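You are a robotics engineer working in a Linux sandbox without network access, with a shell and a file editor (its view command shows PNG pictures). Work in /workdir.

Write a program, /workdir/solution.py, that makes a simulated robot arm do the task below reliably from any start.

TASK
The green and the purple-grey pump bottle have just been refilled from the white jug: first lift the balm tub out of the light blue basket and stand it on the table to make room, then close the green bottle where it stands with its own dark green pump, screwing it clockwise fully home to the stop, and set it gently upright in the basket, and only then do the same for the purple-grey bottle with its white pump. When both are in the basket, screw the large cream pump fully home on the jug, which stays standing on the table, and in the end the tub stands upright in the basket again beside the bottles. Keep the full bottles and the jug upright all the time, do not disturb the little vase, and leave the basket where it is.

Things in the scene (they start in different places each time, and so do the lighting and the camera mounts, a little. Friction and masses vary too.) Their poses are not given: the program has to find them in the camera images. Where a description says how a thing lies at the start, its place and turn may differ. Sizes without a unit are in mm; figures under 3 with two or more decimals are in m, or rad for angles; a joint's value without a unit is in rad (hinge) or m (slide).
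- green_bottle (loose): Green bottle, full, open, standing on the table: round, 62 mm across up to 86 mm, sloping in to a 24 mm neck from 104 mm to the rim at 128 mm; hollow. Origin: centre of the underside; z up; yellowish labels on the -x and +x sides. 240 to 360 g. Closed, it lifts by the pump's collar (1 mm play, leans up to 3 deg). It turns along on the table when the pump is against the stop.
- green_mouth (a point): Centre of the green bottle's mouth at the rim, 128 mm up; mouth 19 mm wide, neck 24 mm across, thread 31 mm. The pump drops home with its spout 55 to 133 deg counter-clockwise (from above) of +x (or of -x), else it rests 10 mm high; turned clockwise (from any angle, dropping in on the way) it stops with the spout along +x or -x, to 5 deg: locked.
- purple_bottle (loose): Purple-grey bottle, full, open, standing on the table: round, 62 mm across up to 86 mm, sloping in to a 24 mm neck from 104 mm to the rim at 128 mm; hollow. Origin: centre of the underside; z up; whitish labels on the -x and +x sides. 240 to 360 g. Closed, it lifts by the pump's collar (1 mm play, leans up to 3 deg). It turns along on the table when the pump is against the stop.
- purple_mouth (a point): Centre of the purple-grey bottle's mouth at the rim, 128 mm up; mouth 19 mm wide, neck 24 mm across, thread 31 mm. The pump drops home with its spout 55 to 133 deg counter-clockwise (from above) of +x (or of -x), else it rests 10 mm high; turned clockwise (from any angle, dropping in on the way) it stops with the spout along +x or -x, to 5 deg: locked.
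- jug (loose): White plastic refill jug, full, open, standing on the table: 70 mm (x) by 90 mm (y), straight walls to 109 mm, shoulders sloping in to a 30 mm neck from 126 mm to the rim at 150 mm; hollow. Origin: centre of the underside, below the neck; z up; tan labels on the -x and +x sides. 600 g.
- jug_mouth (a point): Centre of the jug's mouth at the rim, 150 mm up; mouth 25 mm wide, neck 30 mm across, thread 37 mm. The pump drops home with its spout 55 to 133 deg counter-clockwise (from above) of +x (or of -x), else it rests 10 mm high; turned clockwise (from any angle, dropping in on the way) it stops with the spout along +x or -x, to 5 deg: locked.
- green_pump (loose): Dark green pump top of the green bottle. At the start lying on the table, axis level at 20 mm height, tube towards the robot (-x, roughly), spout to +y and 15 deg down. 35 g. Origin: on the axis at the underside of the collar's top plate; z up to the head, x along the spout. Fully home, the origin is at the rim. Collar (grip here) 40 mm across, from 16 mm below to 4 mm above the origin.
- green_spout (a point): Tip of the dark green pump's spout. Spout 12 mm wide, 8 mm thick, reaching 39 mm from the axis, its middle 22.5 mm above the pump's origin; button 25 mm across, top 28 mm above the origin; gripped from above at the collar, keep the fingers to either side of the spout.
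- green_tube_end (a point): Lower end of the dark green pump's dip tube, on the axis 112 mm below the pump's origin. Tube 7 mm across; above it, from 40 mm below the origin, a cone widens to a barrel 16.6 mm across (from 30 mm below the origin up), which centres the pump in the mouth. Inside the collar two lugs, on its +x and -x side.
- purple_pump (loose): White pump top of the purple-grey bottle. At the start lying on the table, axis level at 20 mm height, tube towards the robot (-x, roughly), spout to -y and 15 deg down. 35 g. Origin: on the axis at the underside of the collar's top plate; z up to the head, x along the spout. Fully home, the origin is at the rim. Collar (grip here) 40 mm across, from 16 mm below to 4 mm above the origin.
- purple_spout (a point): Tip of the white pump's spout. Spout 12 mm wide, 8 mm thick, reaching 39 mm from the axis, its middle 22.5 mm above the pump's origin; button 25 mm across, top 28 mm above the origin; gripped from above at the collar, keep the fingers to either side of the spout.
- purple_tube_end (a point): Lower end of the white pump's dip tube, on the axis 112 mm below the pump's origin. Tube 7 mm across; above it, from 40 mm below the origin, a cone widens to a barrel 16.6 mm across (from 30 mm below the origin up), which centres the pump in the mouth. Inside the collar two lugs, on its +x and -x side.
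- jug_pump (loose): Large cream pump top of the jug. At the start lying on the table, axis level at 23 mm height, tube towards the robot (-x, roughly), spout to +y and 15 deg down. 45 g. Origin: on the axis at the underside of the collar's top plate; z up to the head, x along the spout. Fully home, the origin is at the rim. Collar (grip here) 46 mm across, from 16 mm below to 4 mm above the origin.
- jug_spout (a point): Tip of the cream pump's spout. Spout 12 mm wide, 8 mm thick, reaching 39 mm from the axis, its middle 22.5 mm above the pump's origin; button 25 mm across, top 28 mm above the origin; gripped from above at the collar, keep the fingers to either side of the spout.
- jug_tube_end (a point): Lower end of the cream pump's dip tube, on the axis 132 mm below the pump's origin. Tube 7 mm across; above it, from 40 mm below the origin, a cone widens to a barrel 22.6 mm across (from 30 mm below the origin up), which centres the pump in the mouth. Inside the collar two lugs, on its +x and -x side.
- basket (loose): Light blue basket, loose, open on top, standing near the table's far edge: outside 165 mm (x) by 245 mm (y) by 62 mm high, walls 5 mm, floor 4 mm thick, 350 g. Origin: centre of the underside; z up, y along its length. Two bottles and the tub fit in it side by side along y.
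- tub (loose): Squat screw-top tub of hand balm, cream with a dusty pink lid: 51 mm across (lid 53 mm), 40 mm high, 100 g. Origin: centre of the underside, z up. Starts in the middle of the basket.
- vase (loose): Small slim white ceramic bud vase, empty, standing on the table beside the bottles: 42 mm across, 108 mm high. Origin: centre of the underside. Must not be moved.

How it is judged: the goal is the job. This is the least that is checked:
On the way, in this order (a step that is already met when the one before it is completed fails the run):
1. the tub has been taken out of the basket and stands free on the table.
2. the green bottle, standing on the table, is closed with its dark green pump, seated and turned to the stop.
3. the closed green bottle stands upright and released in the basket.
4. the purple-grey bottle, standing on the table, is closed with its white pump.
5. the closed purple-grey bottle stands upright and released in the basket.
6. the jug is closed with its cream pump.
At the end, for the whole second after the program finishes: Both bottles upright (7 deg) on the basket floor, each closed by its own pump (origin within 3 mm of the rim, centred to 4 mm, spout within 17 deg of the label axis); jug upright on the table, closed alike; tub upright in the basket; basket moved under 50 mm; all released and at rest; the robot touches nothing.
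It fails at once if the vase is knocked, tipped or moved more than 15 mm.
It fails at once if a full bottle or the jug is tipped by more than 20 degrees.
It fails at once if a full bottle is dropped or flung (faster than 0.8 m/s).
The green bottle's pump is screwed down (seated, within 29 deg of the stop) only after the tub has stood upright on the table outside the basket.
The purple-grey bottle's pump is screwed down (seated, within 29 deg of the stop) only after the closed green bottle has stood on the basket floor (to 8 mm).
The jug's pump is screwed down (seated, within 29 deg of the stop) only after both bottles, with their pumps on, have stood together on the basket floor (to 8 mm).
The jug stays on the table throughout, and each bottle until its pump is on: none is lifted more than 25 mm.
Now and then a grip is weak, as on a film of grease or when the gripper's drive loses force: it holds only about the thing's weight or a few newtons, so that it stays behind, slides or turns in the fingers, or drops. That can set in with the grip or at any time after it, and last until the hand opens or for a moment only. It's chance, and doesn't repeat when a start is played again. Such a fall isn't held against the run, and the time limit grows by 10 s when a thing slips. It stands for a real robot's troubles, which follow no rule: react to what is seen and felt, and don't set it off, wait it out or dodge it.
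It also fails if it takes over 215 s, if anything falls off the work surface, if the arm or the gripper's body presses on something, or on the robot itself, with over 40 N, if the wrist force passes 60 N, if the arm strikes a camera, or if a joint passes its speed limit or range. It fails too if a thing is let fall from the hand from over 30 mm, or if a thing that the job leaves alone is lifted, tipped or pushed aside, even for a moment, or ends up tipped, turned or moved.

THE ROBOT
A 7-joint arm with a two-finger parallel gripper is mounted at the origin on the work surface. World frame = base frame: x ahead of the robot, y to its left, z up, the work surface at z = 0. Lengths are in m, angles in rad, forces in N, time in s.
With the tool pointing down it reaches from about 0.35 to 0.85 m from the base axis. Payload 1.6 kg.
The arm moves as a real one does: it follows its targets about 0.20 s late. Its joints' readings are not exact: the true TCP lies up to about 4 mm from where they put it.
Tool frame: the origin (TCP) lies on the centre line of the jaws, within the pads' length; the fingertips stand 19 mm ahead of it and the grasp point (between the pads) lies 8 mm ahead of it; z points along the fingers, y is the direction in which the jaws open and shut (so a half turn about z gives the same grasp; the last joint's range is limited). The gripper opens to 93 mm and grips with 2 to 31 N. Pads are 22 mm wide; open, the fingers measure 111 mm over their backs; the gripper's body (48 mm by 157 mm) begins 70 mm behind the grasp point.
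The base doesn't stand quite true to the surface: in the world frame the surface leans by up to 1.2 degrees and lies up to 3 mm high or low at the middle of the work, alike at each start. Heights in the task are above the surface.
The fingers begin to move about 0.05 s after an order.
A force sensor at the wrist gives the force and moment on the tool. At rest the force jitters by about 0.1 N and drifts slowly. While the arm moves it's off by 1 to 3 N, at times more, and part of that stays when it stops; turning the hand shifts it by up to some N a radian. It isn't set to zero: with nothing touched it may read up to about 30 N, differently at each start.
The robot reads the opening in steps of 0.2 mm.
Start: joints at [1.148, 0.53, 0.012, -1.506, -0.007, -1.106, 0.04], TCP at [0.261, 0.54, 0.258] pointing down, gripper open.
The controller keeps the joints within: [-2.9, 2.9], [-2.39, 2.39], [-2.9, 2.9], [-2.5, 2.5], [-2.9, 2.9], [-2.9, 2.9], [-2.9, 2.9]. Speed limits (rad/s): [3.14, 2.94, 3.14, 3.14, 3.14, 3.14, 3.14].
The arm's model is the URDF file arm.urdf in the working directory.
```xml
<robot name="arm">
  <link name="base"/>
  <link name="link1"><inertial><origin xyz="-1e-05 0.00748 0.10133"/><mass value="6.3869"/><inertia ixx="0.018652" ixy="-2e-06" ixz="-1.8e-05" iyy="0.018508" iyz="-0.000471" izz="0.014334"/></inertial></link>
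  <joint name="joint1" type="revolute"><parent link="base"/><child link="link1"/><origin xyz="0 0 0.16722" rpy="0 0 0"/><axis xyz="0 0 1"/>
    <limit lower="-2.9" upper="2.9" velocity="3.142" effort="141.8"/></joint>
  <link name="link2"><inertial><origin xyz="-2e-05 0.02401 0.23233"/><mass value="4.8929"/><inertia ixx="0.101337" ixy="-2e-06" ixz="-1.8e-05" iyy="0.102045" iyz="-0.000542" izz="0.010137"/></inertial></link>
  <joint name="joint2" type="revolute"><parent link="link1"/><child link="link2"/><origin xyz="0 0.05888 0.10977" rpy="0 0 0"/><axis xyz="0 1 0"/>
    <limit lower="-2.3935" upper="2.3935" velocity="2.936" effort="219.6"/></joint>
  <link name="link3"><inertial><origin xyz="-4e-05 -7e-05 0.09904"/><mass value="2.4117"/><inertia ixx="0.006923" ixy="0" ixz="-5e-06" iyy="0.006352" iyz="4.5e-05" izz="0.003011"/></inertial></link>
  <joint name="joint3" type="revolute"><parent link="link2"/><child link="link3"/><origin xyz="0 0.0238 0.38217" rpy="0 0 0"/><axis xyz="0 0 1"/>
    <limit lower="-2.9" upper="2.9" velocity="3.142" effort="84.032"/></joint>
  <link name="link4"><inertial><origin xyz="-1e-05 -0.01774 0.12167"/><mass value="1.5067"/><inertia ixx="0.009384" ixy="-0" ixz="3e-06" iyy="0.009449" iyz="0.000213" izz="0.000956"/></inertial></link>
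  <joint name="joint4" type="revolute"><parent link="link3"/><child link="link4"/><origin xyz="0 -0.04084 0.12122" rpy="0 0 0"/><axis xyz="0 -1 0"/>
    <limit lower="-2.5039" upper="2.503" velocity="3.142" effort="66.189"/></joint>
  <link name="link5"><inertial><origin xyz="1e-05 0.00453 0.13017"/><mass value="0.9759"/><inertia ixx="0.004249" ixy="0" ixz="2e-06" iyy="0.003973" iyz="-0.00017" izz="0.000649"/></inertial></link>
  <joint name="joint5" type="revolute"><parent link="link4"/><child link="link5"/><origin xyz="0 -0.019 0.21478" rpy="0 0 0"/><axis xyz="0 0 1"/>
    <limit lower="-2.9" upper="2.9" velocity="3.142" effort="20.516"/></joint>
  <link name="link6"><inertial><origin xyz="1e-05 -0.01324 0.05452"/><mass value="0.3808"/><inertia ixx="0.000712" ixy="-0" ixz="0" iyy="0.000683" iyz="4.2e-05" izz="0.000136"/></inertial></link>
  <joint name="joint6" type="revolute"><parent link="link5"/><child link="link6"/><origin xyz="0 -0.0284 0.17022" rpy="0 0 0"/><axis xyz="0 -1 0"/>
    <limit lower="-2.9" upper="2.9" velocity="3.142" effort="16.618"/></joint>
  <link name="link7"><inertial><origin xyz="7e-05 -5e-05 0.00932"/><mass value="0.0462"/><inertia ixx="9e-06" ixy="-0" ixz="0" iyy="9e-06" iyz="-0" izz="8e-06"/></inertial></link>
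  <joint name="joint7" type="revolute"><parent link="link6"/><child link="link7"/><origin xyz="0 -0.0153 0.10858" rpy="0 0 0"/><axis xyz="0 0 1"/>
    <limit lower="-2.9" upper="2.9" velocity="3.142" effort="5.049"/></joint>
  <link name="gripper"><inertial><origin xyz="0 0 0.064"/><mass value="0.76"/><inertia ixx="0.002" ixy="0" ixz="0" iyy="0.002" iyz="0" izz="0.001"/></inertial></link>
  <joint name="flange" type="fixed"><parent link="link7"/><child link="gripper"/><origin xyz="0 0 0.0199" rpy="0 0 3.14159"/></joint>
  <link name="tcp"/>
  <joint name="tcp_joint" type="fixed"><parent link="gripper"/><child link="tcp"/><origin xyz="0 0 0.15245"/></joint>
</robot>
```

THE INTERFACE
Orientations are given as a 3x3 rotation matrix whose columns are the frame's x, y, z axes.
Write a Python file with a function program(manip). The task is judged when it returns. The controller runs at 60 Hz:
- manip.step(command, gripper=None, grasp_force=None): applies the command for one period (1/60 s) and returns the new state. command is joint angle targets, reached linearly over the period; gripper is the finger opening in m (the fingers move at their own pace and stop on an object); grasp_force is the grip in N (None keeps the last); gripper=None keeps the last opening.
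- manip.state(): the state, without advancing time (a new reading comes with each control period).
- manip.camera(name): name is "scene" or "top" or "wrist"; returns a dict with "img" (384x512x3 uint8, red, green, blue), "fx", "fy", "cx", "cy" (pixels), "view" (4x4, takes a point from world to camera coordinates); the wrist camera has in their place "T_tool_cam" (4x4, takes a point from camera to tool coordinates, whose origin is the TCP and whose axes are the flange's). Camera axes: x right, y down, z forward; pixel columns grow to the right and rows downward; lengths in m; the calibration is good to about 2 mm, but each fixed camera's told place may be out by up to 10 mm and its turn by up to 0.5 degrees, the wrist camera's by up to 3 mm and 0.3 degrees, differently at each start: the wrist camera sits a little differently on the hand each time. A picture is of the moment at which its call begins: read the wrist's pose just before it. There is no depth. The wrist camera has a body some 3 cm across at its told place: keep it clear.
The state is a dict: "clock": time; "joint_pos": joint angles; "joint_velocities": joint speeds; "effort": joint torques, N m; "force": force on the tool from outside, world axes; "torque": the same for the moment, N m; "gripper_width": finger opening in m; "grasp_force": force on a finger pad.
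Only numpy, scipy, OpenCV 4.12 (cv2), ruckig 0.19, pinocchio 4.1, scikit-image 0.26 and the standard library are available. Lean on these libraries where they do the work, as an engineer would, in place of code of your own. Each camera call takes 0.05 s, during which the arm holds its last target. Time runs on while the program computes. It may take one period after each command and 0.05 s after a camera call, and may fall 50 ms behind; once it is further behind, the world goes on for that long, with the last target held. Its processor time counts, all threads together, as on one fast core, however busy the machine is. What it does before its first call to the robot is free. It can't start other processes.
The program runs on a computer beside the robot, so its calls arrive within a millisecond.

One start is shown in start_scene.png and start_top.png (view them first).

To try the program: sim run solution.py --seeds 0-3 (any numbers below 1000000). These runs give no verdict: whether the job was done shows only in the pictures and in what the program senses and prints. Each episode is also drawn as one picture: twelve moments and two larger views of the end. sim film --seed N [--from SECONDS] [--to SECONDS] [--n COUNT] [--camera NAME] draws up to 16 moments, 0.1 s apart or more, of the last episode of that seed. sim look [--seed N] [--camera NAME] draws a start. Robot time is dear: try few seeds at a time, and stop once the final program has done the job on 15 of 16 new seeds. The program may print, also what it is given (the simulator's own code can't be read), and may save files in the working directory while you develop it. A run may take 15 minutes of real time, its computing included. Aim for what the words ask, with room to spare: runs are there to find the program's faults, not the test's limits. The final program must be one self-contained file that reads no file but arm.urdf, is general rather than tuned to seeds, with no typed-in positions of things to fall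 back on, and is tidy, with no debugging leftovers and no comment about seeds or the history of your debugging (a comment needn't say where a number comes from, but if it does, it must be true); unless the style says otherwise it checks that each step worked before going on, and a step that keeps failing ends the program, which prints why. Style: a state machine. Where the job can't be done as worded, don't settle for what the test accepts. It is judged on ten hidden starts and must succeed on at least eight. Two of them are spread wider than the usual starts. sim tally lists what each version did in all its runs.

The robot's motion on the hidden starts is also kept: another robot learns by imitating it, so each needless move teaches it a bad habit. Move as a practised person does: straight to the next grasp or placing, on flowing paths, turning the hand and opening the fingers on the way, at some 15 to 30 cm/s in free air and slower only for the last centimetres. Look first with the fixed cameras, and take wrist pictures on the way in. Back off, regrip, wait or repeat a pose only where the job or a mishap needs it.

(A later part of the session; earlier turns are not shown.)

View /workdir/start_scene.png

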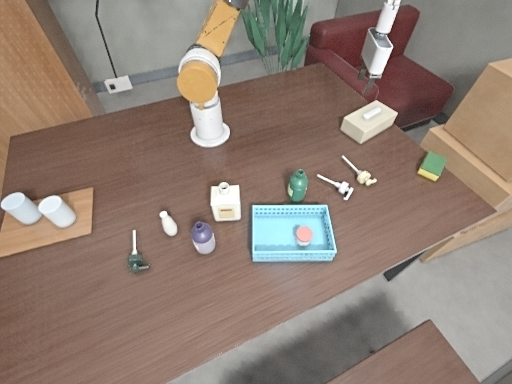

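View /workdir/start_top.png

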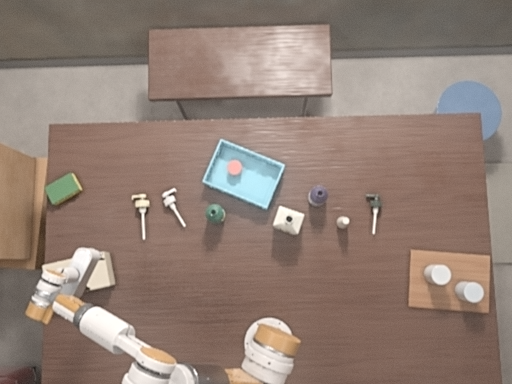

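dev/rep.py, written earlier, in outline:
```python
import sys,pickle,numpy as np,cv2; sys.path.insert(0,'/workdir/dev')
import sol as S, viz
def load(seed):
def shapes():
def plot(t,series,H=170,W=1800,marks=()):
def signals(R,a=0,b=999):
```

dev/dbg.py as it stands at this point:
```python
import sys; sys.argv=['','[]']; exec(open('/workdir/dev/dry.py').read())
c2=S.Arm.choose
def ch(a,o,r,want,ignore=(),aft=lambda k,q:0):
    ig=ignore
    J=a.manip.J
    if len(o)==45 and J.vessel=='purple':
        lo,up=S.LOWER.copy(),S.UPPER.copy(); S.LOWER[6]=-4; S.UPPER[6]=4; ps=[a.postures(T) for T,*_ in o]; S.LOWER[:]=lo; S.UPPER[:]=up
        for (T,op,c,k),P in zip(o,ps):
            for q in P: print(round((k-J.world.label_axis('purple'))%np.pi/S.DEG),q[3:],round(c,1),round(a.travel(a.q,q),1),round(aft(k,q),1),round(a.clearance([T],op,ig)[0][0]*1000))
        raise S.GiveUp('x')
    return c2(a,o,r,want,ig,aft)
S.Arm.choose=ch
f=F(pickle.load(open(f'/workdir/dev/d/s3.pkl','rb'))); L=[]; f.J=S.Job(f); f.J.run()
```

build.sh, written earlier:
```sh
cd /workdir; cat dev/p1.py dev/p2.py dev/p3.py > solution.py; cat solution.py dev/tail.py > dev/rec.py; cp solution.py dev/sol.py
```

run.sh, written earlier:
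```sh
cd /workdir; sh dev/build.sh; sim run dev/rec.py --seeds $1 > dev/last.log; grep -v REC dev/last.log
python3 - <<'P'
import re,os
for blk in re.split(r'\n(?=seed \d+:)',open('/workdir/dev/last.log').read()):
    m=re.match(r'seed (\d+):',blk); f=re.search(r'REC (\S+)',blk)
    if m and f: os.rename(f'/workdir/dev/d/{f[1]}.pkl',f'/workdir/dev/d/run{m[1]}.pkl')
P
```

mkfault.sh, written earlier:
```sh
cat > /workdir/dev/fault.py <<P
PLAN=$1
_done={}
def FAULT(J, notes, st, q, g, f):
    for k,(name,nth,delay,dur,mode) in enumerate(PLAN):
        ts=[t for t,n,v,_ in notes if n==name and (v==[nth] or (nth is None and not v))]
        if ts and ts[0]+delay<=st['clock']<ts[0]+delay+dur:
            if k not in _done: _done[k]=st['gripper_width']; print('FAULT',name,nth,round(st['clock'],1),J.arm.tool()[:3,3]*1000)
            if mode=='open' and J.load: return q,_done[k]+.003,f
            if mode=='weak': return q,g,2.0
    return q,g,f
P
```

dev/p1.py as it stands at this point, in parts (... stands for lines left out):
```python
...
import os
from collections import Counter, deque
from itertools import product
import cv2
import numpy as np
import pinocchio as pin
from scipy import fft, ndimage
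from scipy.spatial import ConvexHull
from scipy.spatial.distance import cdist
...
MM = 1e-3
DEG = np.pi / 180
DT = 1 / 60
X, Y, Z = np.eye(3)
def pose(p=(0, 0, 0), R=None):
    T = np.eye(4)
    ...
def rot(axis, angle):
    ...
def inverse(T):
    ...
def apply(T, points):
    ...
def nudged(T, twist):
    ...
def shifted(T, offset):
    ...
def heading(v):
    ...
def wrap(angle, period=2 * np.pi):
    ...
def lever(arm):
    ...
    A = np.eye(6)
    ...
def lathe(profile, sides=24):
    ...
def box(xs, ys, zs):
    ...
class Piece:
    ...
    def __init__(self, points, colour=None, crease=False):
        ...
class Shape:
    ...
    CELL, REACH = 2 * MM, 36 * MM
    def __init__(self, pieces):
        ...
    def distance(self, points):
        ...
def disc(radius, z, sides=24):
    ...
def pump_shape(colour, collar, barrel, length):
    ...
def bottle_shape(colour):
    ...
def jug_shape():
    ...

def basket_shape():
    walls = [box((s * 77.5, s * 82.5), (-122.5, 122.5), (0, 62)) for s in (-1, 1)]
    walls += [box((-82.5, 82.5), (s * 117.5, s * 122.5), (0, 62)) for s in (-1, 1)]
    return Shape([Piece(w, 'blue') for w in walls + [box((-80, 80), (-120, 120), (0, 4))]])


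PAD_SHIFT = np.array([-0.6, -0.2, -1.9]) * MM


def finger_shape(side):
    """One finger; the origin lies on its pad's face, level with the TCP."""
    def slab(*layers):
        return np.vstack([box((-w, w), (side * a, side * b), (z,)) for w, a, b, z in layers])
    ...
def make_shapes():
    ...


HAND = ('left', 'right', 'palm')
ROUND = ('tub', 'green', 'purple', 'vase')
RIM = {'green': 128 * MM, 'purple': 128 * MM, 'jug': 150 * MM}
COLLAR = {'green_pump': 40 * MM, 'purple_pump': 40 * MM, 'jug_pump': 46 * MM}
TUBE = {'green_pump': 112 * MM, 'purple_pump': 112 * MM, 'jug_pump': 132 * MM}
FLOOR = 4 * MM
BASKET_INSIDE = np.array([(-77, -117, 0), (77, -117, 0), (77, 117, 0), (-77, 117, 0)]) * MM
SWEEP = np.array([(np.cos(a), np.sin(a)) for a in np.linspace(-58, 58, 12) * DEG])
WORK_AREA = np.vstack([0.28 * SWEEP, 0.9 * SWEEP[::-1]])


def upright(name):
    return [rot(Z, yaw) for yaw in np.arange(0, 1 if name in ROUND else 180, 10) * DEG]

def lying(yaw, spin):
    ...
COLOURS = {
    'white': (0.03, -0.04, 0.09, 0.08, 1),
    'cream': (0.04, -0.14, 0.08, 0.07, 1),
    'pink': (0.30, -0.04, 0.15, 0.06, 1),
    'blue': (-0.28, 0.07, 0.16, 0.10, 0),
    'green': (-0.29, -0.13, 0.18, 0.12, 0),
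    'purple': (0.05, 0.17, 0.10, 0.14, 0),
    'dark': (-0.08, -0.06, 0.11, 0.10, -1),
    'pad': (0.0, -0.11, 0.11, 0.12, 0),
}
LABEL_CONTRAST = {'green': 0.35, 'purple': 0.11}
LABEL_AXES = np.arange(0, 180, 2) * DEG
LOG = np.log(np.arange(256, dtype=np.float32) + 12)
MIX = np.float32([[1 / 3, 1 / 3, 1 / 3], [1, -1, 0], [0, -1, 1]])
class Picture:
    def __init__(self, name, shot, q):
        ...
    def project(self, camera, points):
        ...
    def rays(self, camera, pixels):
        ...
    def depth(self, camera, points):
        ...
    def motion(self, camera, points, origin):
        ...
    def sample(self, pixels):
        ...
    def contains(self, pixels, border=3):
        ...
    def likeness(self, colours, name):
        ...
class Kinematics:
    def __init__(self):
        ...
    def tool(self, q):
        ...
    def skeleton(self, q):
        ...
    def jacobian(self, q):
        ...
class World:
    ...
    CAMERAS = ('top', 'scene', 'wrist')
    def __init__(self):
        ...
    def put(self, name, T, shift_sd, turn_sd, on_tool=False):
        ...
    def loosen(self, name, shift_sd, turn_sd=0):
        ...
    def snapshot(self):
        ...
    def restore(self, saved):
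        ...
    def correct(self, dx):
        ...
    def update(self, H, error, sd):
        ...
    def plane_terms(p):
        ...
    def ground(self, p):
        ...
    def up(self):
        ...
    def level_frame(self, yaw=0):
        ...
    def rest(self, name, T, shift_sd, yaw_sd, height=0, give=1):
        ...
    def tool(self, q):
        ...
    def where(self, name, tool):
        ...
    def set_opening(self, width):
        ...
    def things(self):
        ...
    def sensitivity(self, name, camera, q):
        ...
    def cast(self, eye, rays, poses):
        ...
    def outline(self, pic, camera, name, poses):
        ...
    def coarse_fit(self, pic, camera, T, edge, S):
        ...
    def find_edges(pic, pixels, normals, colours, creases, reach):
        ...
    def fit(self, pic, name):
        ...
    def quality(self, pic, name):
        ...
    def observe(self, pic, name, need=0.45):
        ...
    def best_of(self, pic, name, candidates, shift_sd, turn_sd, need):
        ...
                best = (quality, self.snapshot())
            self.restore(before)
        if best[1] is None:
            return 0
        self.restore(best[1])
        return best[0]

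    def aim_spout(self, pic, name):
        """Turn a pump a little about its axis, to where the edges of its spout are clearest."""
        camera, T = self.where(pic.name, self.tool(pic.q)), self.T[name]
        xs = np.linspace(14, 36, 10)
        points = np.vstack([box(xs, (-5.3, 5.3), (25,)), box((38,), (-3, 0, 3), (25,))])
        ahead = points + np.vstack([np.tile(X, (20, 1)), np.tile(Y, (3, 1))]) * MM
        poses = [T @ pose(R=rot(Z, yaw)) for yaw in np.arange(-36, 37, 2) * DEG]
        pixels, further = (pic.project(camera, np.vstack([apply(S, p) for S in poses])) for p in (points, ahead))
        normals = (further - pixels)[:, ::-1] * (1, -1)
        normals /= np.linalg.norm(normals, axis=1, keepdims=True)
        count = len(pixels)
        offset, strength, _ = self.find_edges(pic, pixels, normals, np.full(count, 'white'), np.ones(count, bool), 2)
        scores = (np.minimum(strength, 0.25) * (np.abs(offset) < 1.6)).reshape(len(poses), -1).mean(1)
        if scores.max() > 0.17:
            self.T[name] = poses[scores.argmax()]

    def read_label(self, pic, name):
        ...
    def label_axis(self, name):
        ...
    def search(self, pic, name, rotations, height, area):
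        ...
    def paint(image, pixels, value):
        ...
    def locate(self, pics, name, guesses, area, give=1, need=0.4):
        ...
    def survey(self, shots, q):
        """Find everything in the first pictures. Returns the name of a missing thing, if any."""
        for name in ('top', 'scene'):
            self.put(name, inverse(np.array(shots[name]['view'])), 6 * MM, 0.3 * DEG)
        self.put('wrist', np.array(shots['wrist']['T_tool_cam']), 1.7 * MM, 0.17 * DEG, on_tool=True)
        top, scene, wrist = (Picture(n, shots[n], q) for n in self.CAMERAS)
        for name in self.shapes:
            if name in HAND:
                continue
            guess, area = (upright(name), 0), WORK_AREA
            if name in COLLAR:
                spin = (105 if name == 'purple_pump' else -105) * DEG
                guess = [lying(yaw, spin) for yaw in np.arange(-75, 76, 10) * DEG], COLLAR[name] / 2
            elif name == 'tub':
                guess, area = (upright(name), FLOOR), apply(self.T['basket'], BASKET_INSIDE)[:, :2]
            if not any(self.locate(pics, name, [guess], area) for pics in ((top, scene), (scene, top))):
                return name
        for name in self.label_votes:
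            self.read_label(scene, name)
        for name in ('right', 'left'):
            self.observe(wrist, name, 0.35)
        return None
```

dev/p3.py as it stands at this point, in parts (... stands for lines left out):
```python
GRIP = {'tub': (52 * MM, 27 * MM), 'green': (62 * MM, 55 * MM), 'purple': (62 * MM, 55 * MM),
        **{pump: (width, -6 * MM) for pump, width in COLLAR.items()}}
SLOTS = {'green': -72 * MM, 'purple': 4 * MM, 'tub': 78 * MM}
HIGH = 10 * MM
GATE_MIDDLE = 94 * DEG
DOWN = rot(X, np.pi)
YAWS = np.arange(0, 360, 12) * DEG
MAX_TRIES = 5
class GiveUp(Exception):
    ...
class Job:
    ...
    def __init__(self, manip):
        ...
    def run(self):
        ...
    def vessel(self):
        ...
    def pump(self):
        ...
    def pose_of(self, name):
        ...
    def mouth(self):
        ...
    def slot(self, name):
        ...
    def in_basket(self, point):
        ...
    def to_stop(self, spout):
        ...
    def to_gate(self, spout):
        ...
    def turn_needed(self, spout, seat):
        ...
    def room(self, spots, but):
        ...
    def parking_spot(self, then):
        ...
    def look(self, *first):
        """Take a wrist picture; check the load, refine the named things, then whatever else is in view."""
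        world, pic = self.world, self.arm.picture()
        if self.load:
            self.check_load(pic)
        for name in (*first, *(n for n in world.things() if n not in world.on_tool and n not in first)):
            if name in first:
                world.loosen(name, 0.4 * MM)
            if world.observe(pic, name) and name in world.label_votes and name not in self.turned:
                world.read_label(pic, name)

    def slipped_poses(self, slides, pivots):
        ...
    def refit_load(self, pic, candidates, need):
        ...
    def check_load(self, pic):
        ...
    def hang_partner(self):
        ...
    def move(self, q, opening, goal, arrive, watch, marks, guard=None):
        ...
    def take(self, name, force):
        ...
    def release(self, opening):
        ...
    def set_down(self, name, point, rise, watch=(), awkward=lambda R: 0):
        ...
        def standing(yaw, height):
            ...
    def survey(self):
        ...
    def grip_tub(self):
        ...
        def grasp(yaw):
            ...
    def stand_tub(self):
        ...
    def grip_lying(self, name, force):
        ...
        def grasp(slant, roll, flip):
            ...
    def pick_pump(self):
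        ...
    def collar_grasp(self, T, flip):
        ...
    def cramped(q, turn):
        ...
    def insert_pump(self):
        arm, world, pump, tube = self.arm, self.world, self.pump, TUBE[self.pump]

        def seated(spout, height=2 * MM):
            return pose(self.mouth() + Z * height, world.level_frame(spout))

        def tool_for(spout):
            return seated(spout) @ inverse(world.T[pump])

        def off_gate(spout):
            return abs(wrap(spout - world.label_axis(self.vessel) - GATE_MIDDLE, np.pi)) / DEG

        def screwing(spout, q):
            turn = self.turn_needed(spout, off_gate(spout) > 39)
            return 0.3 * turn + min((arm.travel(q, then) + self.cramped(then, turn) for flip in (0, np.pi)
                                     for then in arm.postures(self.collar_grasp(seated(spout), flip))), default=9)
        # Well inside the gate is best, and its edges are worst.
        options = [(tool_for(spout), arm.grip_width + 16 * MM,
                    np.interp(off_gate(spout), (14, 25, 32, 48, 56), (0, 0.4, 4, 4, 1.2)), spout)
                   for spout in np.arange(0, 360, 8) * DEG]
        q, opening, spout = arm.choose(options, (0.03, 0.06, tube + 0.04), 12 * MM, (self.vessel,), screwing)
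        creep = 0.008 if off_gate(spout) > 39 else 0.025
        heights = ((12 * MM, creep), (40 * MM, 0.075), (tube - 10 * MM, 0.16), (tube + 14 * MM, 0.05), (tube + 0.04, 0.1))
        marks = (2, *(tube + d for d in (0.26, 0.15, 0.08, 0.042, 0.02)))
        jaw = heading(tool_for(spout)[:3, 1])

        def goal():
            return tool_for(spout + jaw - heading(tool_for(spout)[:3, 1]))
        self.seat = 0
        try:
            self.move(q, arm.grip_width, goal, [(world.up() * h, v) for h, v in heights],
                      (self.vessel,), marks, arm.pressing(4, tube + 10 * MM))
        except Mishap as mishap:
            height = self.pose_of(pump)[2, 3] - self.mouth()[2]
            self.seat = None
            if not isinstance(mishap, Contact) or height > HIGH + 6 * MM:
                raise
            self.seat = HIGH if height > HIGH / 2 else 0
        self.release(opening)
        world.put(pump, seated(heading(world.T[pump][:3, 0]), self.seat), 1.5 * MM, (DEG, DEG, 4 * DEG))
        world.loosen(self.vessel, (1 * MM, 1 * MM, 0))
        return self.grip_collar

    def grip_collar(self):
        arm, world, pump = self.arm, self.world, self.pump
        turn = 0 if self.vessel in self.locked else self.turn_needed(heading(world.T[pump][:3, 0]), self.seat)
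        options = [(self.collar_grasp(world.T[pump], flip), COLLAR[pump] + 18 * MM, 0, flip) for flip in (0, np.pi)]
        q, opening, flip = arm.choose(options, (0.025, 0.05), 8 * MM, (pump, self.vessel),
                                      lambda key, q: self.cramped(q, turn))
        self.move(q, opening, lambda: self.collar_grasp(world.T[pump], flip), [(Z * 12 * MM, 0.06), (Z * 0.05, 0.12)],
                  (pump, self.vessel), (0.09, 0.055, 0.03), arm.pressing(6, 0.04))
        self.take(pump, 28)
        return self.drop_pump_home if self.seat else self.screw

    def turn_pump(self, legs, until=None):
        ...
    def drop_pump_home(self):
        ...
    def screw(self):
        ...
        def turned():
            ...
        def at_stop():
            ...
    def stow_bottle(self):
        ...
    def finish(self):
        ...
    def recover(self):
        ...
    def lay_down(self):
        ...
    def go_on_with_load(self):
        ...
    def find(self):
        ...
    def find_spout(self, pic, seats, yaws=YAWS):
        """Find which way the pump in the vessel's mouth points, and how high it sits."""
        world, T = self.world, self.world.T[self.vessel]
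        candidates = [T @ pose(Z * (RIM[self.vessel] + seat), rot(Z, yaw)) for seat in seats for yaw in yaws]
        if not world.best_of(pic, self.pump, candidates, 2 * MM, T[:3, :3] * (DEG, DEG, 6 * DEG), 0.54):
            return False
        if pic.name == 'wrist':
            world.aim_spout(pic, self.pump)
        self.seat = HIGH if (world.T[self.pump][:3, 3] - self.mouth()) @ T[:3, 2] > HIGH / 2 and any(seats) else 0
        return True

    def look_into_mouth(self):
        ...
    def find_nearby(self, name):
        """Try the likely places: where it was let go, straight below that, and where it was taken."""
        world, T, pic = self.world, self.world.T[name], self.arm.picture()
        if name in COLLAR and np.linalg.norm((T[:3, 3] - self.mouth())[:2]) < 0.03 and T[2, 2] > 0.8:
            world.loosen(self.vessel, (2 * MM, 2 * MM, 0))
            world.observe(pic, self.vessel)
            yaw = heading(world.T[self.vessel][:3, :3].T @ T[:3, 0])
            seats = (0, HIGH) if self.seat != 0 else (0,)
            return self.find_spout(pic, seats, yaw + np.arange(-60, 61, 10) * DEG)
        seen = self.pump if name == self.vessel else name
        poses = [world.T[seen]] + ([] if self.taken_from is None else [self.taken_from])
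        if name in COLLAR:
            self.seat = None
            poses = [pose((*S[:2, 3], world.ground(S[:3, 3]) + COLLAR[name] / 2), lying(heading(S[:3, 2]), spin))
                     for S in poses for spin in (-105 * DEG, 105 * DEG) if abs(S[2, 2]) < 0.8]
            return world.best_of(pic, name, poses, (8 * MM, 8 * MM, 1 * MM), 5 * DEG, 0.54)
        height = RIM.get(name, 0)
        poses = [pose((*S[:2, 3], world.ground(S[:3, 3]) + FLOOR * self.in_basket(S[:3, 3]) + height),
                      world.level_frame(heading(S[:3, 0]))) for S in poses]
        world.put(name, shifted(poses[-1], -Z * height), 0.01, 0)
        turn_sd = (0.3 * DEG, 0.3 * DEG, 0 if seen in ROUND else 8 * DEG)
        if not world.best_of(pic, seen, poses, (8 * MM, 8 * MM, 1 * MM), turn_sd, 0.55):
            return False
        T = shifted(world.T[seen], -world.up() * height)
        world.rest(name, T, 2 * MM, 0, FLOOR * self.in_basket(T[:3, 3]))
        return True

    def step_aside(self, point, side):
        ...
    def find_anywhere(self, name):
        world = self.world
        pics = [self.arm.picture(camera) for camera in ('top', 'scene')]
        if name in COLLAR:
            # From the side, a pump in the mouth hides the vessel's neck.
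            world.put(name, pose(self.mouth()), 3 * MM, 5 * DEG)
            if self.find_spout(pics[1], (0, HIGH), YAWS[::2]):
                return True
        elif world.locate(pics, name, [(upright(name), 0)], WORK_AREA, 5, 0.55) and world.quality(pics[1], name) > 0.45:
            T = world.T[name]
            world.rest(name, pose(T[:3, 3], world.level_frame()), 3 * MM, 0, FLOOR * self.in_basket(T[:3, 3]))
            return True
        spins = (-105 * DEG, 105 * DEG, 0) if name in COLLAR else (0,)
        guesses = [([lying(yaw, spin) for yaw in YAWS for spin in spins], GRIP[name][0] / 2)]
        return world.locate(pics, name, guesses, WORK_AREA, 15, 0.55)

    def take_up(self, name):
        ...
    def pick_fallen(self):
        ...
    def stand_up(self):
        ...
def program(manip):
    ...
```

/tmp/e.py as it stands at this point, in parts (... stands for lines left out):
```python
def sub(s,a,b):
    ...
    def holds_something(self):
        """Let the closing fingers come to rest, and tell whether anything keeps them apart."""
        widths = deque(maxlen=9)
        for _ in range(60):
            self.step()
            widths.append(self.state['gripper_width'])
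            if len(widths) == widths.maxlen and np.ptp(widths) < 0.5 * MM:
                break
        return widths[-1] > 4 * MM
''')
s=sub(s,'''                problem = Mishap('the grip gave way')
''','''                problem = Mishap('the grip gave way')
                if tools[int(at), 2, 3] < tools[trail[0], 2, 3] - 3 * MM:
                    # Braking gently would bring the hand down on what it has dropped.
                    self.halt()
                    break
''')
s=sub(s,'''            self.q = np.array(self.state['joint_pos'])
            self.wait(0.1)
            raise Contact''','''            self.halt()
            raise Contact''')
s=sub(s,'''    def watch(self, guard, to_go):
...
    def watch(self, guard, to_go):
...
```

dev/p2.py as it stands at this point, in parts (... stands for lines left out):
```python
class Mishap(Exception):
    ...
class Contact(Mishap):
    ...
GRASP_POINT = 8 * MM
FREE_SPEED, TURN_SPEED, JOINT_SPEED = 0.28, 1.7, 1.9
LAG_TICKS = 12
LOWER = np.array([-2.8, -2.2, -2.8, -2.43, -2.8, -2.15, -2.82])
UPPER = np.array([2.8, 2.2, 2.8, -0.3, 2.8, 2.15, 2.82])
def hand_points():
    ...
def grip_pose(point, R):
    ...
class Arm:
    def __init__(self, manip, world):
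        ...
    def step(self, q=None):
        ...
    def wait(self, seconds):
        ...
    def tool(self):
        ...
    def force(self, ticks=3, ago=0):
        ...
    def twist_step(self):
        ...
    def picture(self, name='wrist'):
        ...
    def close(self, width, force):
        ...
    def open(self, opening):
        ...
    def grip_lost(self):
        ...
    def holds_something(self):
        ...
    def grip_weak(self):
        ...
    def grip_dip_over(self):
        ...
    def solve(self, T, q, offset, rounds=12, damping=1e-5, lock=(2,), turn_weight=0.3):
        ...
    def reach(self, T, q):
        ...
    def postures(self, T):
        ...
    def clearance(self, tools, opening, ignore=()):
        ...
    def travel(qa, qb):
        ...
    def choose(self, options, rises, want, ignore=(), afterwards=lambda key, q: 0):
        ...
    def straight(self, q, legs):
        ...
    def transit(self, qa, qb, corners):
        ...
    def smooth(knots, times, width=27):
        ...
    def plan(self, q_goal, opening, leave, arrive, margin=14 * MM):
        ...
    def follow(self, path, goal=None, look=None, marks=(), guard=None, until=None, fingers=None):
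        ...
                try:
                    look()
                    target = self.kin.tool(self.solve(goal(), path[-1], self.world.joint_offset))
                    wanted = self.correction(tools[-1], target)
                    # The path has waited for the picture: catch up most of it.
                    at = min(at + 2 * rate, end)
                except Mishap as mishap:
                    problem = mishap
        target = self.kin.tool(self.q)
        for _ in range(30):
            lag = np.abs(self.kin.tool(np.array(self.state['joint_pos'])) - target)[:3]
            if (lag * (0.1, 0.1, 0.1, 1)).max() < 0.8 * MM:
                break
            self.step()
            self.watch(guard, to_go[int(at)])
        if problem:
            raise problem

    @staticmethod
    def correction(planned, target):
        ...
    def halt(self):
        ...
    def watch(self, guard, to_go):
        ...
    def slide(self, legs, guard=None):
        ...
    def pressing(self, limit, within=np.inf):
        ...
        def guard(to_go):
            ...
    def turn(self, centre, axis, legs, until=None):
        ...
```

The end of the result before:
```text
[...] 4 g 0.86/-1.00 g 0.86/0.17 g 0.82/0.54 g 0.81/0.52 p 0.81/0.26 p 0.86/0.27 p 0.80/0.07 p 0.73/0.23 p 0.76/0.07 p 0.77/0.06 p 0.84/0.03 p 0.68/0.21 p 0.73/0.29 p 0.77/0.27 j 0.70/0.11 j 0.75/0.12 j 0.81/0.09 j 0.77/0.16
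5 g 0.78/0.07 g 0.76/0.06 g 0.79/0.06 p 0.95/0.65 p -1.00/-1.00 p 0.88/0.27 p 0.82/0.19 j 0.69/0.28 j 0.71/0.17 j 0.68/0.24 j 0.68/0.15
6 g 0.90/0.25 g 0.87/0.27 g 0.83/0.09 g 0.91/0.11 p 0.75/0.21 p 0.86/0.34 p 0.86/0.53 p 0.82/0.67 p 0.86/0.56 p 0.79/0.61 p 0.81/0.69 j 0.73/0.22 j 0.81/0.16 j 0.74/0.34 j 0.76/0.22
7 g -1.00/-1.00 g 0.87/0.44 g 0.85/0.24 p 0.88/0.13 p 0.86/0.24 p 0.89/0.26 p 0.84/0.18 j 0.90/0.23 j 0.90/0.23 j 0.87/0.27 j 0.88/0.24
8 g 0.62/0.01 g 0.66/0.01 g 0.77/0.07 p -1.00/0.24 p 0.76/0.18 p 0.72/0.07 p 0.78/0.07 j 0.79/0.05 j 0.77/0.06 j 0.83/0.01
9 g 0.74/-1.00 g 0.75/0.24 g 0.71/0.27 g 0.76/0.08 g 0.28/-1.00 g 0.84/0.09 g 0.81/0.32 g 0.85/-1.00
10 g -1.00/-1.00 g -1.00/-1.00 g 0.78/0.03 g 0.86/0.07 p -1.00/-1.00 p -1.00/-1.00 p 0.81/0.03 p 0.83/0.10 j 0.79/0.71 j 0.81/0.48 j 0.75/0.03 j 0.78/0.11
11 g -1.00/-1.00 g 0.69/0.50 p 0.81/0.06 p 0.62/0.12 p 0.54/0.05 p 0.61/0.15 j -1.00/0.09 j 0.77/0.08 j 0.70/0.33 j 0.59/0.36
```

```bash
cd /workdir && cat > /tmp/e.py <<'P'
def sub(s,a,b):
    assert s.count(a)==1,(s.count(a),a); return s.replace(a,b)
s=open('dev/p1.py').read()
s=sub(s,'''    def aim_spout(self, pic, name):
        """Turn a pump a little about its axis, to where the edges of its spout are clearest."""
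''','''    def aimed_spout(self, pic, name, span):
        """A standing pump's pose, turned by up to `span` degrees to where its spout's edges are clearest."""
''')
s=sub(s,"np.arange(-36, 37, 2) * DEG]","np.arange(-span, span + 1, 2) * DEG]")
s=sub(s,'''        if scores.max() > 0.17:
            self.T[name] = poses[scores.argmax()]
''','''        return poses[scores.argmax()] if scores.max() > 0.17 else T

    def spout_clarity(self, pic, name, T):
        """The share of the spout's outline that lies on edges; NaN if it is hidden."""
        tool = self.tool(pic.q)
        camera = self.where(pic.name, tool)
        edge = self.outline(pic, camera, name, {**{n: self.where(n, tool) for n in self.things()}, name: T})
        on_spout = edge and (edge[0][:, 0] > 15 * MM) & (edge[0][:, 2] > 14 * MM)
        if edge is None or on_spout.sum() < 8:
            return np.nan
        points, normals, colours, creases = (part[on_spout] for part in edge)
        _, strength, clarity = self.find_edges(pic, pic.project(camera, apply(T, points)), normals, colours, creases, 3)
        return np.mean(clarity * np.minimum(strength / 0.15, 1))

    def check_spout(self, pic, name):
        """A pump's round body fits however it is turned: look for a spout that is not where expected."""
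        T = self.T[name]
        clarity = self.spout_clarity(pic, name, T)
        if clarity < 0.45:
            if T[2, 2] > 0.5:
                other = self.aimed_spout(pic, name, 180)
            else:
                side = np.sign(T[:3, 0] @ np.cross(Z, T[:3, 2]))
                other = pose(T[:3, 3], lying(heading(T[:3, 2]), side * LYING_SPIN))
            if self.spout_clarity(pic, name, other) > max(clarity + 0.3, 0.55):
                self.T[name] = other
''')
s=sub(s,"FLOOR = 4 * MM\n","FLOOR = 4 * MM\nLYING_SPIN = 105 * DEG\n")
s=sub(s,"spin = (105 if name == 'purple_pump' else -105) * DEG","spin = LYING_SPIN if name == 'purple_pump' else -LYING_SPIN")
s=sub(s,"PAD_SHIFT = np","# Offset of the pads' visible outline from their nominal place.\nPAD_SHIFT = np")
open('dev/p1.py','w').write(s)
s=open('dev/p3.py').read()
s=sub(s,"world.aim_spout(pic, self.pump)","world.T[self.pump] = world.aimed_spout(pic, self.pump, 36)")
s=sub(s,"for spin in (-105 * DEG, 105 * DEG) if","for spin in (-LYING_SPIN, LYING_SPIN) if")
s=sub(s,"spins = (-105 * DEG, 105 * DEG, 0) if","spins = (-LYING_SPIN, LYING_SPIN) if")
s=sub(s,'''            if world.observe(pic, name) and name in world.label_votes and name not in self.turned:
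                world.read_label(pic, name)
''','''            if world.observe(pic, name):
                if name in world.label_votes and name not in self.turned:
                    world.read_label(pic, name)
                elif name in COLLAR and name in first:
                    world.check_spout(pic, name)
''')
s=sub(s,"[(Z * 12 * MM, 0.06), (Z * 0.05, 0.12)],\n                  (pump, self.vessel), (0.09, 0.055, 0.03), arm.pressing(6, 0.04))","[(Z * 12 * MM, 0.06), (Z * 0.05, 0.09)],\n                  (pump, self.vessel), (0.11, 0.065, 0.03), arm.pressing(6, 0.055))")
open('dev/p3.py','w').write(s)
P
python3 /tmp/e.py; sh dev/build.sh; cat > dev/sp3.py <<'P'
import sys,time; sys.path.insert(0,'dev')
from rep import *
from sol import *
w=S.World()
for seed in range(4,12):
    R=load(seed); out=[]
    for i,(n,st,c,s0,s1) in enumerate(R['pics']):
        note=[x for x in R['notes'] if x[0]<=st['clock']+.01][-1]
        if n!='wrist' or note[1] not in('pick_pump','grip_collar'): continue
        name=note[2][0]+'_pump'; q=[f[3] for f in R['fits'] if f[0]==i and f[2]==name]
        w.restore(s1 or s0); w.set_opening(st['gripper_width']); pic=S.Picture(n,c,st['joint_pos']); T=w.T[name]
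        if not q or not q[-1]: continue
        c=w.spout_clarity(pic,name,T); w.check_spout(pic,name); a=np.linalg.norm(pin.log3(T[:3,:3].T@w.T[name][:3,:3]))/DEG
        if note[1]=='grip_collar' or a>.1: out.append('%s %.2f'%(name[0],c)+(' TURN%.0f(%s)'%(a,note[1]) if a>.1 else ''))
    print(seed,' '.join(out))
P
OMP_NUM_THREADS=1 python3 dev/sp3.py
```

```text
4 g 0.89 g 0.86 g 0.95 p 0.77 p 0.87 p 0.98 j 0.88 j 0.96
5 g 0.84 g 0.82 g 0.93 g 0.89 g 0.92 g 0.95 p 0.90 p 0.90 p 0.99 j 0.86 j 0.87 j 0.93
6 g 0.85 g 0.87 g 0.94 p 0.82 p 0.84 p 0.89 j 0.72 j 0.85 j 0.89
7 g 0.90 g 0.86 g 0.85 g 0.87 g 0.90 g 0.97 p 0.78 p 0.76 p 0.73 p 0.82 p 0.77 p 0.87 p 0.99 p 0.88 p 0.88 p 0.95 j 0.87 j 0.73 j 0.69
8 g 0.91 g 0.87 g 0.95 p 0.92 p 0.76 p 0.72 j 0.87 j 0.79 j 0.65
9 g 0.14 TURN108(grip_collar) g 0.06 TURN106(grip_collar)
10 g 0.85 g 0.75 g 0.77 p 0.92 p 0.76 p 0.69 j 0.89 j 0.65 j 0.71 j 0.17 TURN20(grip_collar) j 0.19 TURN18(grip_collar) j 0.18 TURN18(grip_collar) j 0.74 j 0.67 j 0.62
11 g 0.85 g 0.66 g 0.67 p 0.91 p 0.77 p 0.72 j 0.84 j 0.85 j 0.95
```

```bash
cd /workdir && cat > /tmp/e.py <<'P'
def sub(s,a,b):
    assert s.count(a)==1,(s.count(a),a); return s.replace(a,b)
s=open('dev/p2.py').read()
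s=sub(s,'''                if tools[int(at), 2, 3] < tools[trail[0], 2, 3] - 3 * MM:
                    # Braking gently would bring the hand down on what it has dropped.
                    self.halt()
                    break
''','')
s=sub(s,'''                    problem = mishap
''','''                    problem = mishap
            if problem and tools[int(at), 2, 3] < tools[trail[0], 2, 3] - 3 * MM:
                # Braking gently would bring the hand down on whatever is in the wrong place.
                self.halt()
                break
''')
open('dev/p2.py','w').write(s)
P
python3 /tmp/e.py
sh dev/mkfault.sh "[('insert_pump','green',1.0,.15,'open'), ('stow_bottle','green',0.25,.3,'open'), ('insert_pump','purple',4.6,.2,'open'), ('stow_bottle','purple',2.6,.06,'open'),('insert_pump','jug',1.0,.1,'open')]"; EXTRA=dev/fault.py sh dev/run.sh 9
```

```text
seed 9: ran (72.55 s, 2.08 s of it while the program computed)
  peaks (forces smoothed over 0.04 s; joint_speed as a share of its limit): {'wrist_N': 34.72, 'joint_speed': 0.6}
  printed:
    FAULT insert_pump green 11.3 [ 532.5 -352.5  125.3]
    12.0 s: insert_pump (green_pump): the grip gave way
    FAULT stow_bottle green 29.6 [ 453.5 -102.3  128.8]
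    30.7 s: stow_bottle (green): the grip gave way
    FAULT insert_pump purple 42.7 [485.4  50.  133.3]
    48.4 s: screw (purple_pump): the stop was not felt where it should be
    FAULT stow_bottle purple 54.9 [ 634.7 -121.8  181.3]
    55.3 s: stow_bottle (purple): the hand met something
    FAULT insert_pump jug 62.7 [598.  297.1 133.5]
    63.5 s: insert_pump (jug_pump): the grip gave way
    70.6 s: insert_pump (jug_pump): no clear path
    70.8 s: insert_pump (jug_pump): no clear path
    71.0 s: insert_pump (jug_pump): no clear path
    71.2 s: insert_pump (jug_pump): no clear path
    Giving up: insert_pump failed 5 times, last because no clear path.
    survey@0.0 grip_tub@0.4 stand_tub@4.7 pick_pump@7.7 insert_pump@10.3 recover@12.0 find@12.7 pick_pump@15.2 insert_pump@18.8 grip_collar@24.2 screw@27.2 stow_bottle@29.4 recover@30.7 stow_bottle@30.9 pick_pump@34.1 insert_pump@38.1 grip_collar@42.9 screw@45.6 recover@48.4 find@48.7 grip_collar@49.5 screw@51.4 stow_bottle@52.2 recover@55.3 stow_bottle@55.4 pick_pump@58.1 insert_pump@61.7 recover@63.5 find@64.2 pick_pump@66.8 insert_pump@70.6 recover@70.6 insert_pump@70.8 recover@70.8 insert_pump@71.0 recover@71.0 insert_pump@71.2
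seed 9 drawn, picture: /workdir/pics/film_43_9.png
1 run
```

View /workdir/pics/film_43_9.png

```bash
cd /workdir && python3 dev/rep.py sig 9 28 58 >/dev/null
```

View /workdir/dev/m2.png

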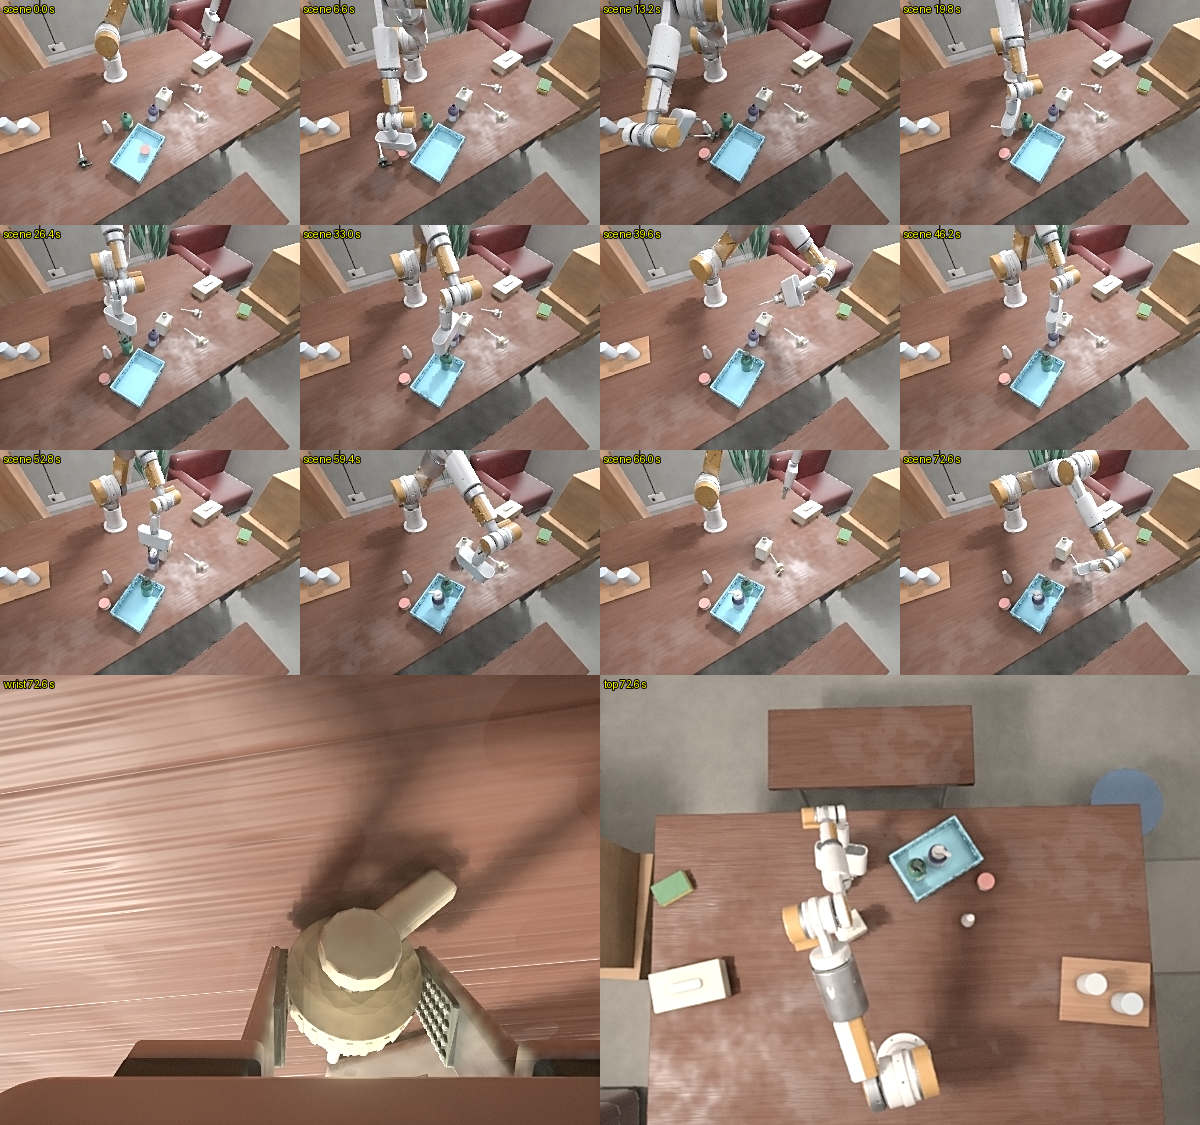

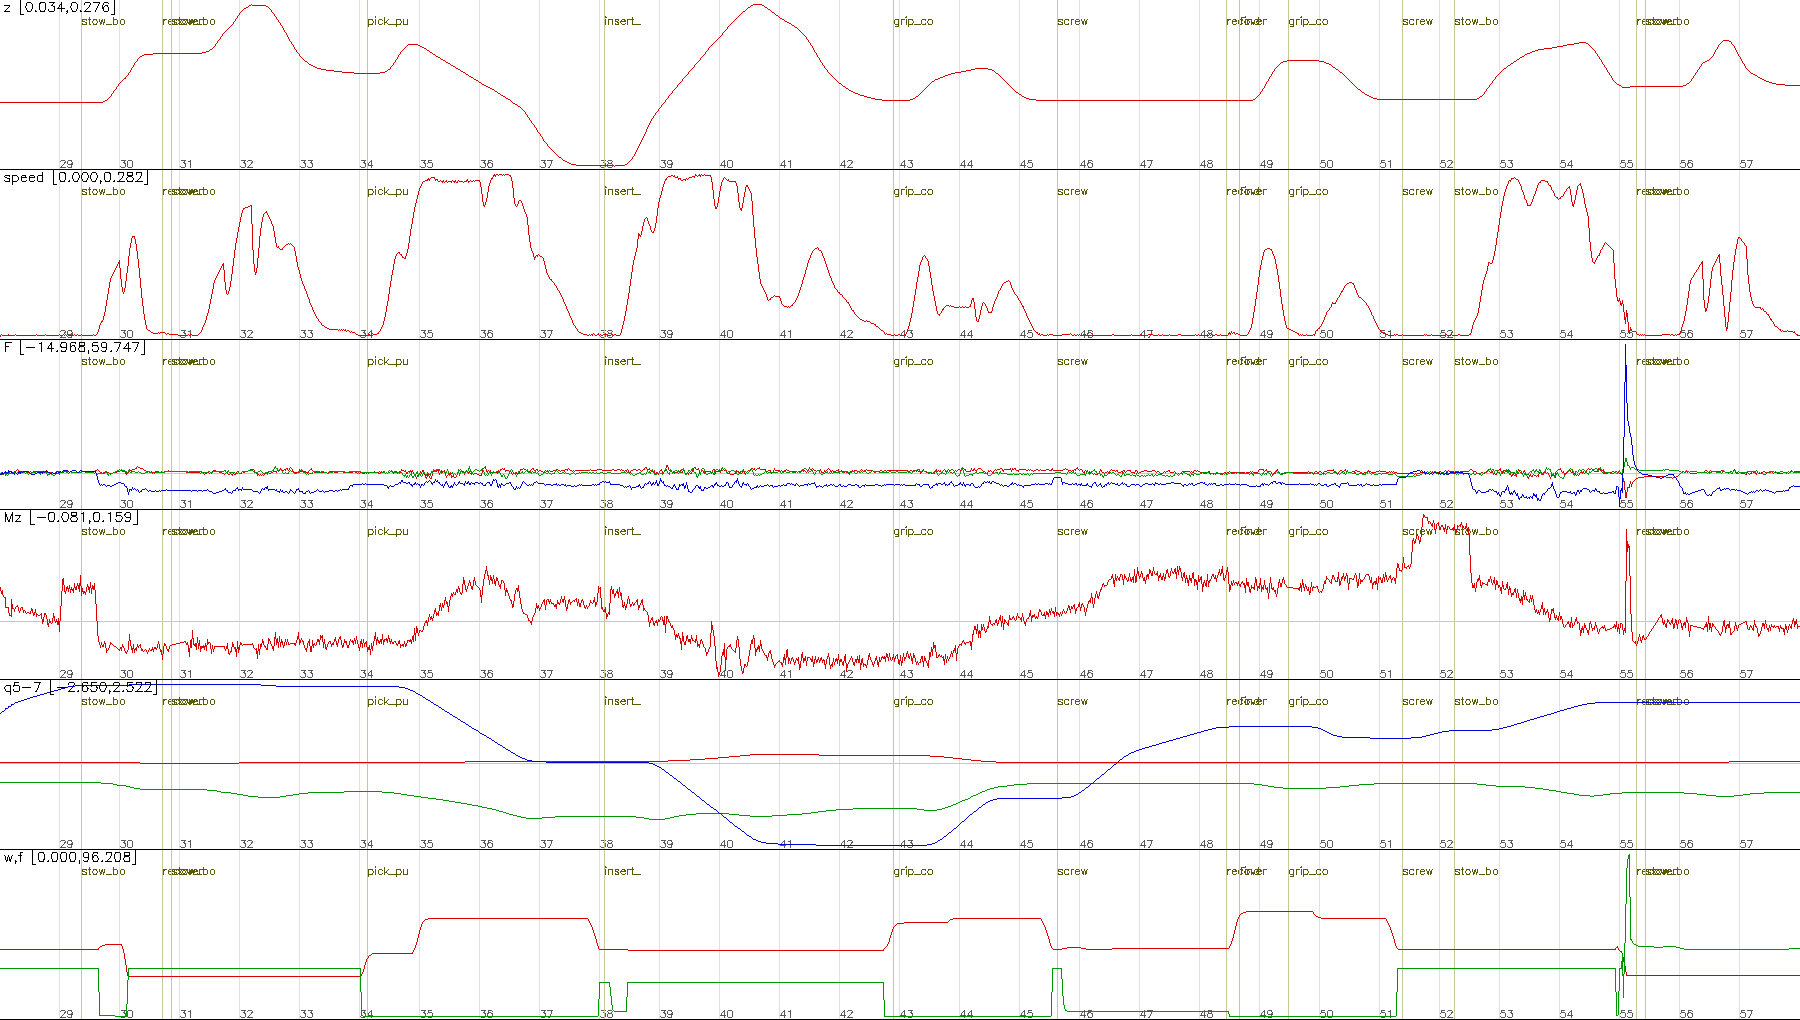

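```bash
cd /workdir && cat > dev/dbg.py <<'P'
import sys,time; sys.path.insert(0,'dev')
from rep import *
from sol import *
R=load(9)
n,st,c,s0,s1=R['pics'][-1]
class M:
    def state(s): return st
    def step(s,*a): raise SystemExit('planned')
J=Job(M()); J.world.restore(s1); J.to_close=['jug']; J.load=J.subject='jug_pump'; a=J.arm; a.grip_width=.046; a.forces.append(np.zeros(3))
J.leave=[(Z*.04,.12)] if len(sys.argv)>1 else [(Z * 15 * MM, 0.1), (Z * 0.08, 0.24)]
print(a.q, a.tool(), J.world.T['jug_pump'])
pl=a.plan; tr=a.transit; cl=a.clearance
def plan(q,*r): 
    print('goal',q); 
    def c2(t,*k): g=cl(t,*k); print(len(t),(g[0]*1e3).round(0)[:25],(g[1]*1e3).round(0)[:25]); return g
    a.clearance=c2; return pl(q,*r)
a.plan=plan
J.insert_pump()
P
OMP_NUM_THREADS=1 python3 dev/dbg.py 2>&1 | head -40
```

```text
[ 0.24  1.08 -0.   -1.17  0.24 -1.45  0.3 ] [[ 0.82 -0.16 -0.56  0.56]
 [-0.12 -0.99  0.1   0.19]
 [-0.57 -0.02 -0.82  0.03]
 [ 0.    0.    0.    1.  ]] [[ 0.21  0.66  0.72  0.  ]
 [ 0.96 -0.29 -0.01  0.  ]
 [ 0.2   0.69 -0.69  0.  ]
 [ 0.    0.    0.    1.  ]]
goal [-0.04  0.79  0.49 -1.6   0.02 -1.56 -2.65]
12 [-19. -19.  -3.  12.  21.  28.  34.  36.  36.  34.  25.  27.] [ 98. 112. 123. 131. 136. 140. 143. 146. 151. 157. 166. 178.]
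12 [-19. -19.  -3.  12.  21.  28.  34.  36.  36.  34.  25.  27.] [ 98. 112. 123. 131. 136. 140. 143. 146. 151. 157. 166. 178.]
12 [-18. -18.  -3.  13.  23.  30.  35.  36.  36.  34.  25.  27.] [ 99. 114. 126. 134. 139. 142. 145. 147. 151. 157. 166. 178.]
12 [-10. -10.  -1.  15.  25.  32.  36.  36.  36.  35.  26.  28.] [101. 118. 128. 135. 140. 143. 146. 149. 153. 159. 167. 178.]
12 [-15. -14.   0.  16.  30.  36.  36.  36.  36.  33.  25.  27.] [100. 118. 131. 142. 149. 151. 151. 151. 152. 156. 165. 177.]
12 [-9. -3. 10. 20. 32. 36. 36. 36. 36. 36. 28. 29.] [102. 121. 136. 143. 147. 150. 151. 153. 156. 161. 169. 179.]
12 [-14. -10.  -2.  18.  34.  36.  36.  36.  36.  32.  24.  26.] [102. 121. 136. 148. 158. 166. 167. 161. 156. 153. 163. 176.]
12 [-9. -2. 10. 27. 36. 36. 36. 36. 36. 36. 31. 30.] [103. 123. 139. 152. 159. 160. 160. 161. 162. 166. 172. 181.]
12 [-9.  1. 10. 28. 36. 36. 36. 36. 36. 36. 36. 33.] [104. 125. 142. 156. 168. 177. 175. 173. 172. 173. 177. 183.]
12 [-13.  -8.  -1.  20.  36.  36.  36.  36.  36.  36.  25.  26.] [104. 125. 142. 156. 167. 177. 186. 185. 173. 163. 163. 176.]
12 [-11.  -3.   6.   1.  -1.   1.   4.   6.  10.  14.  20.  29.] [100. 117. 130. 141. 148. 152. 155. 157. 161. 165. 171. 180.]
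12 [-19.  -5.  23.  36.  36.  36.  36.  36.  36.  36.  36.  36.] [100. 118. 132. 142. 150. 154. 157. 159. 163. 166. 172. 181.]
12 [-12.  -7.   0.  22.  36.  36.  36.  36.  36.  36.  36.  36.] [105. 127. 146. 161. 174. 185. 195. 206. 208. 198. 190. 188.]
12 [-22.  -8.  20.  36.  36.  36.  36.  36.  36.  36.  36.  36.] [ 97. 111. 121. 128. 136. 143. 149. 155. 163. 166. 172. 181.]
12 [-12.  -6.   3.   8.   6.  -3.  -4.   2.  10.  14.  20.  29.] [ 96. 110. 120. 126. 134. 140. 147. 153. 160. 165. 171. 180.]
12 [-11.  -8.  -0.   5.   7.  -2.  -4.  -0.   9.  14.  20.  29.] [ 95. 107. 114. 120. 129. 137. 144. 151. 160. 164. 171. 180.]
12 [-24. -10.  21.  36.  36.  36.  36.  36.  36.  36.  36.  36.] [ 95. 108. 116. 122. 132. 139. 146. 154. 162. 166. 172. 181.]
12 [-9.  3. 10. 30. 36. 36. 36. 36. 36. 36. 36. 36.] [106. 129. 147. 163. 176. 188. 198. 193. 188. 185. 184. 187.]
12 [-11.   1.  -3.  -1.  11.  20.  18.  13.  10.  13.  19.  29.] [103. 123. 138. 151. 162. 171. 169. 164. 160. 163. 170. 180.]
12 [-17.  -3.  27.  36.  36.  36.  36.  36.  36.  36.  36.  36.] [103. 123. 140. 153. 163. 173. 171. 166. 163. 165. 171. 180.]
12 [-8.  3. 12. 34. 36. 36. 36. 36. 36. 36. 36. 36.] [108. 133. 154. 172. 187. 201. 215. 220. 210. 202. 195. 192.]
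12 [-10.   5.  -2.  11.  24.  36.  36.  34.  21.  16.  21.  30.] [105. 128. 146. 162. 175. 186. 197. 184. 172. 167. 172. 181.]
12 [-15.   1.  30.  36.  36.  36.  36.  36.  36.  36.  36.  36.] [106. 128. 147. 163. 176. 188. 199. 186. 174. 169. 173. 181.]
12 [-13.   0.  28.  36.  36.  36.  36.  36.  36.  36.  36.  36.] [108. 133. 154. 172. 187. 201. 215. 221. 209. 199. 193. 191.]
12 [-9.  5.  2. 20. 35. 36. 36. 36. 36. 36. 36. 36.] [108. 132. 153. 171. 186. 200. 213. 219. 207. 197. 192. 191.]
12 [-10.  -6.   6.  31.  36.  36.  36.  36.  36.  36.  36.  36.] [108. 134. 156. 174. 190. 205. 218. 233. 243. 233. 225. 211.]
12 [-21.  10.  36.  36.  36.  36.  36.  36.  36.  36.  36.  36.] [101. 119. 133. 144. 152. 160. 168. 177. 180. 179. 181. 185.]
12 [-3. 11. 26. 36. 36. 36. 36. 36. 36. 36. 30. 33.] [100. 117. 130. 140. 148. 156. 164. 172. 176. 176. 179. 184.]
12 [-18.  14.  36.  36.  36.  36.  36.  36.  36.  36.  36.  36.] [105. 127. 144. 159. 172. 181. 181. 181. 180. 179. 180. 185.]
12 [-4. 14. 31. 36. 36. 36. 36. 36. 36. 36. 30. 33.] [104. 125. 142. 156. 168. 176. 176. 176. 176. 176. 178. 184.]
12 [-23.  10.  36.  36.  36.  36.  36.  36.  36.  36.  36.  36.] [ 96. 109. 118. 123. 131. 145. 159. 172. 180. 179. 180. 185.]
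12 [ 2. 10. 25. 36. 36. 36. 36. 36. 36. 36. 30. 33.] [ 95. 107. 115. 120. 127. 141. 154. 167. 176. 176. 178. 184.]
```

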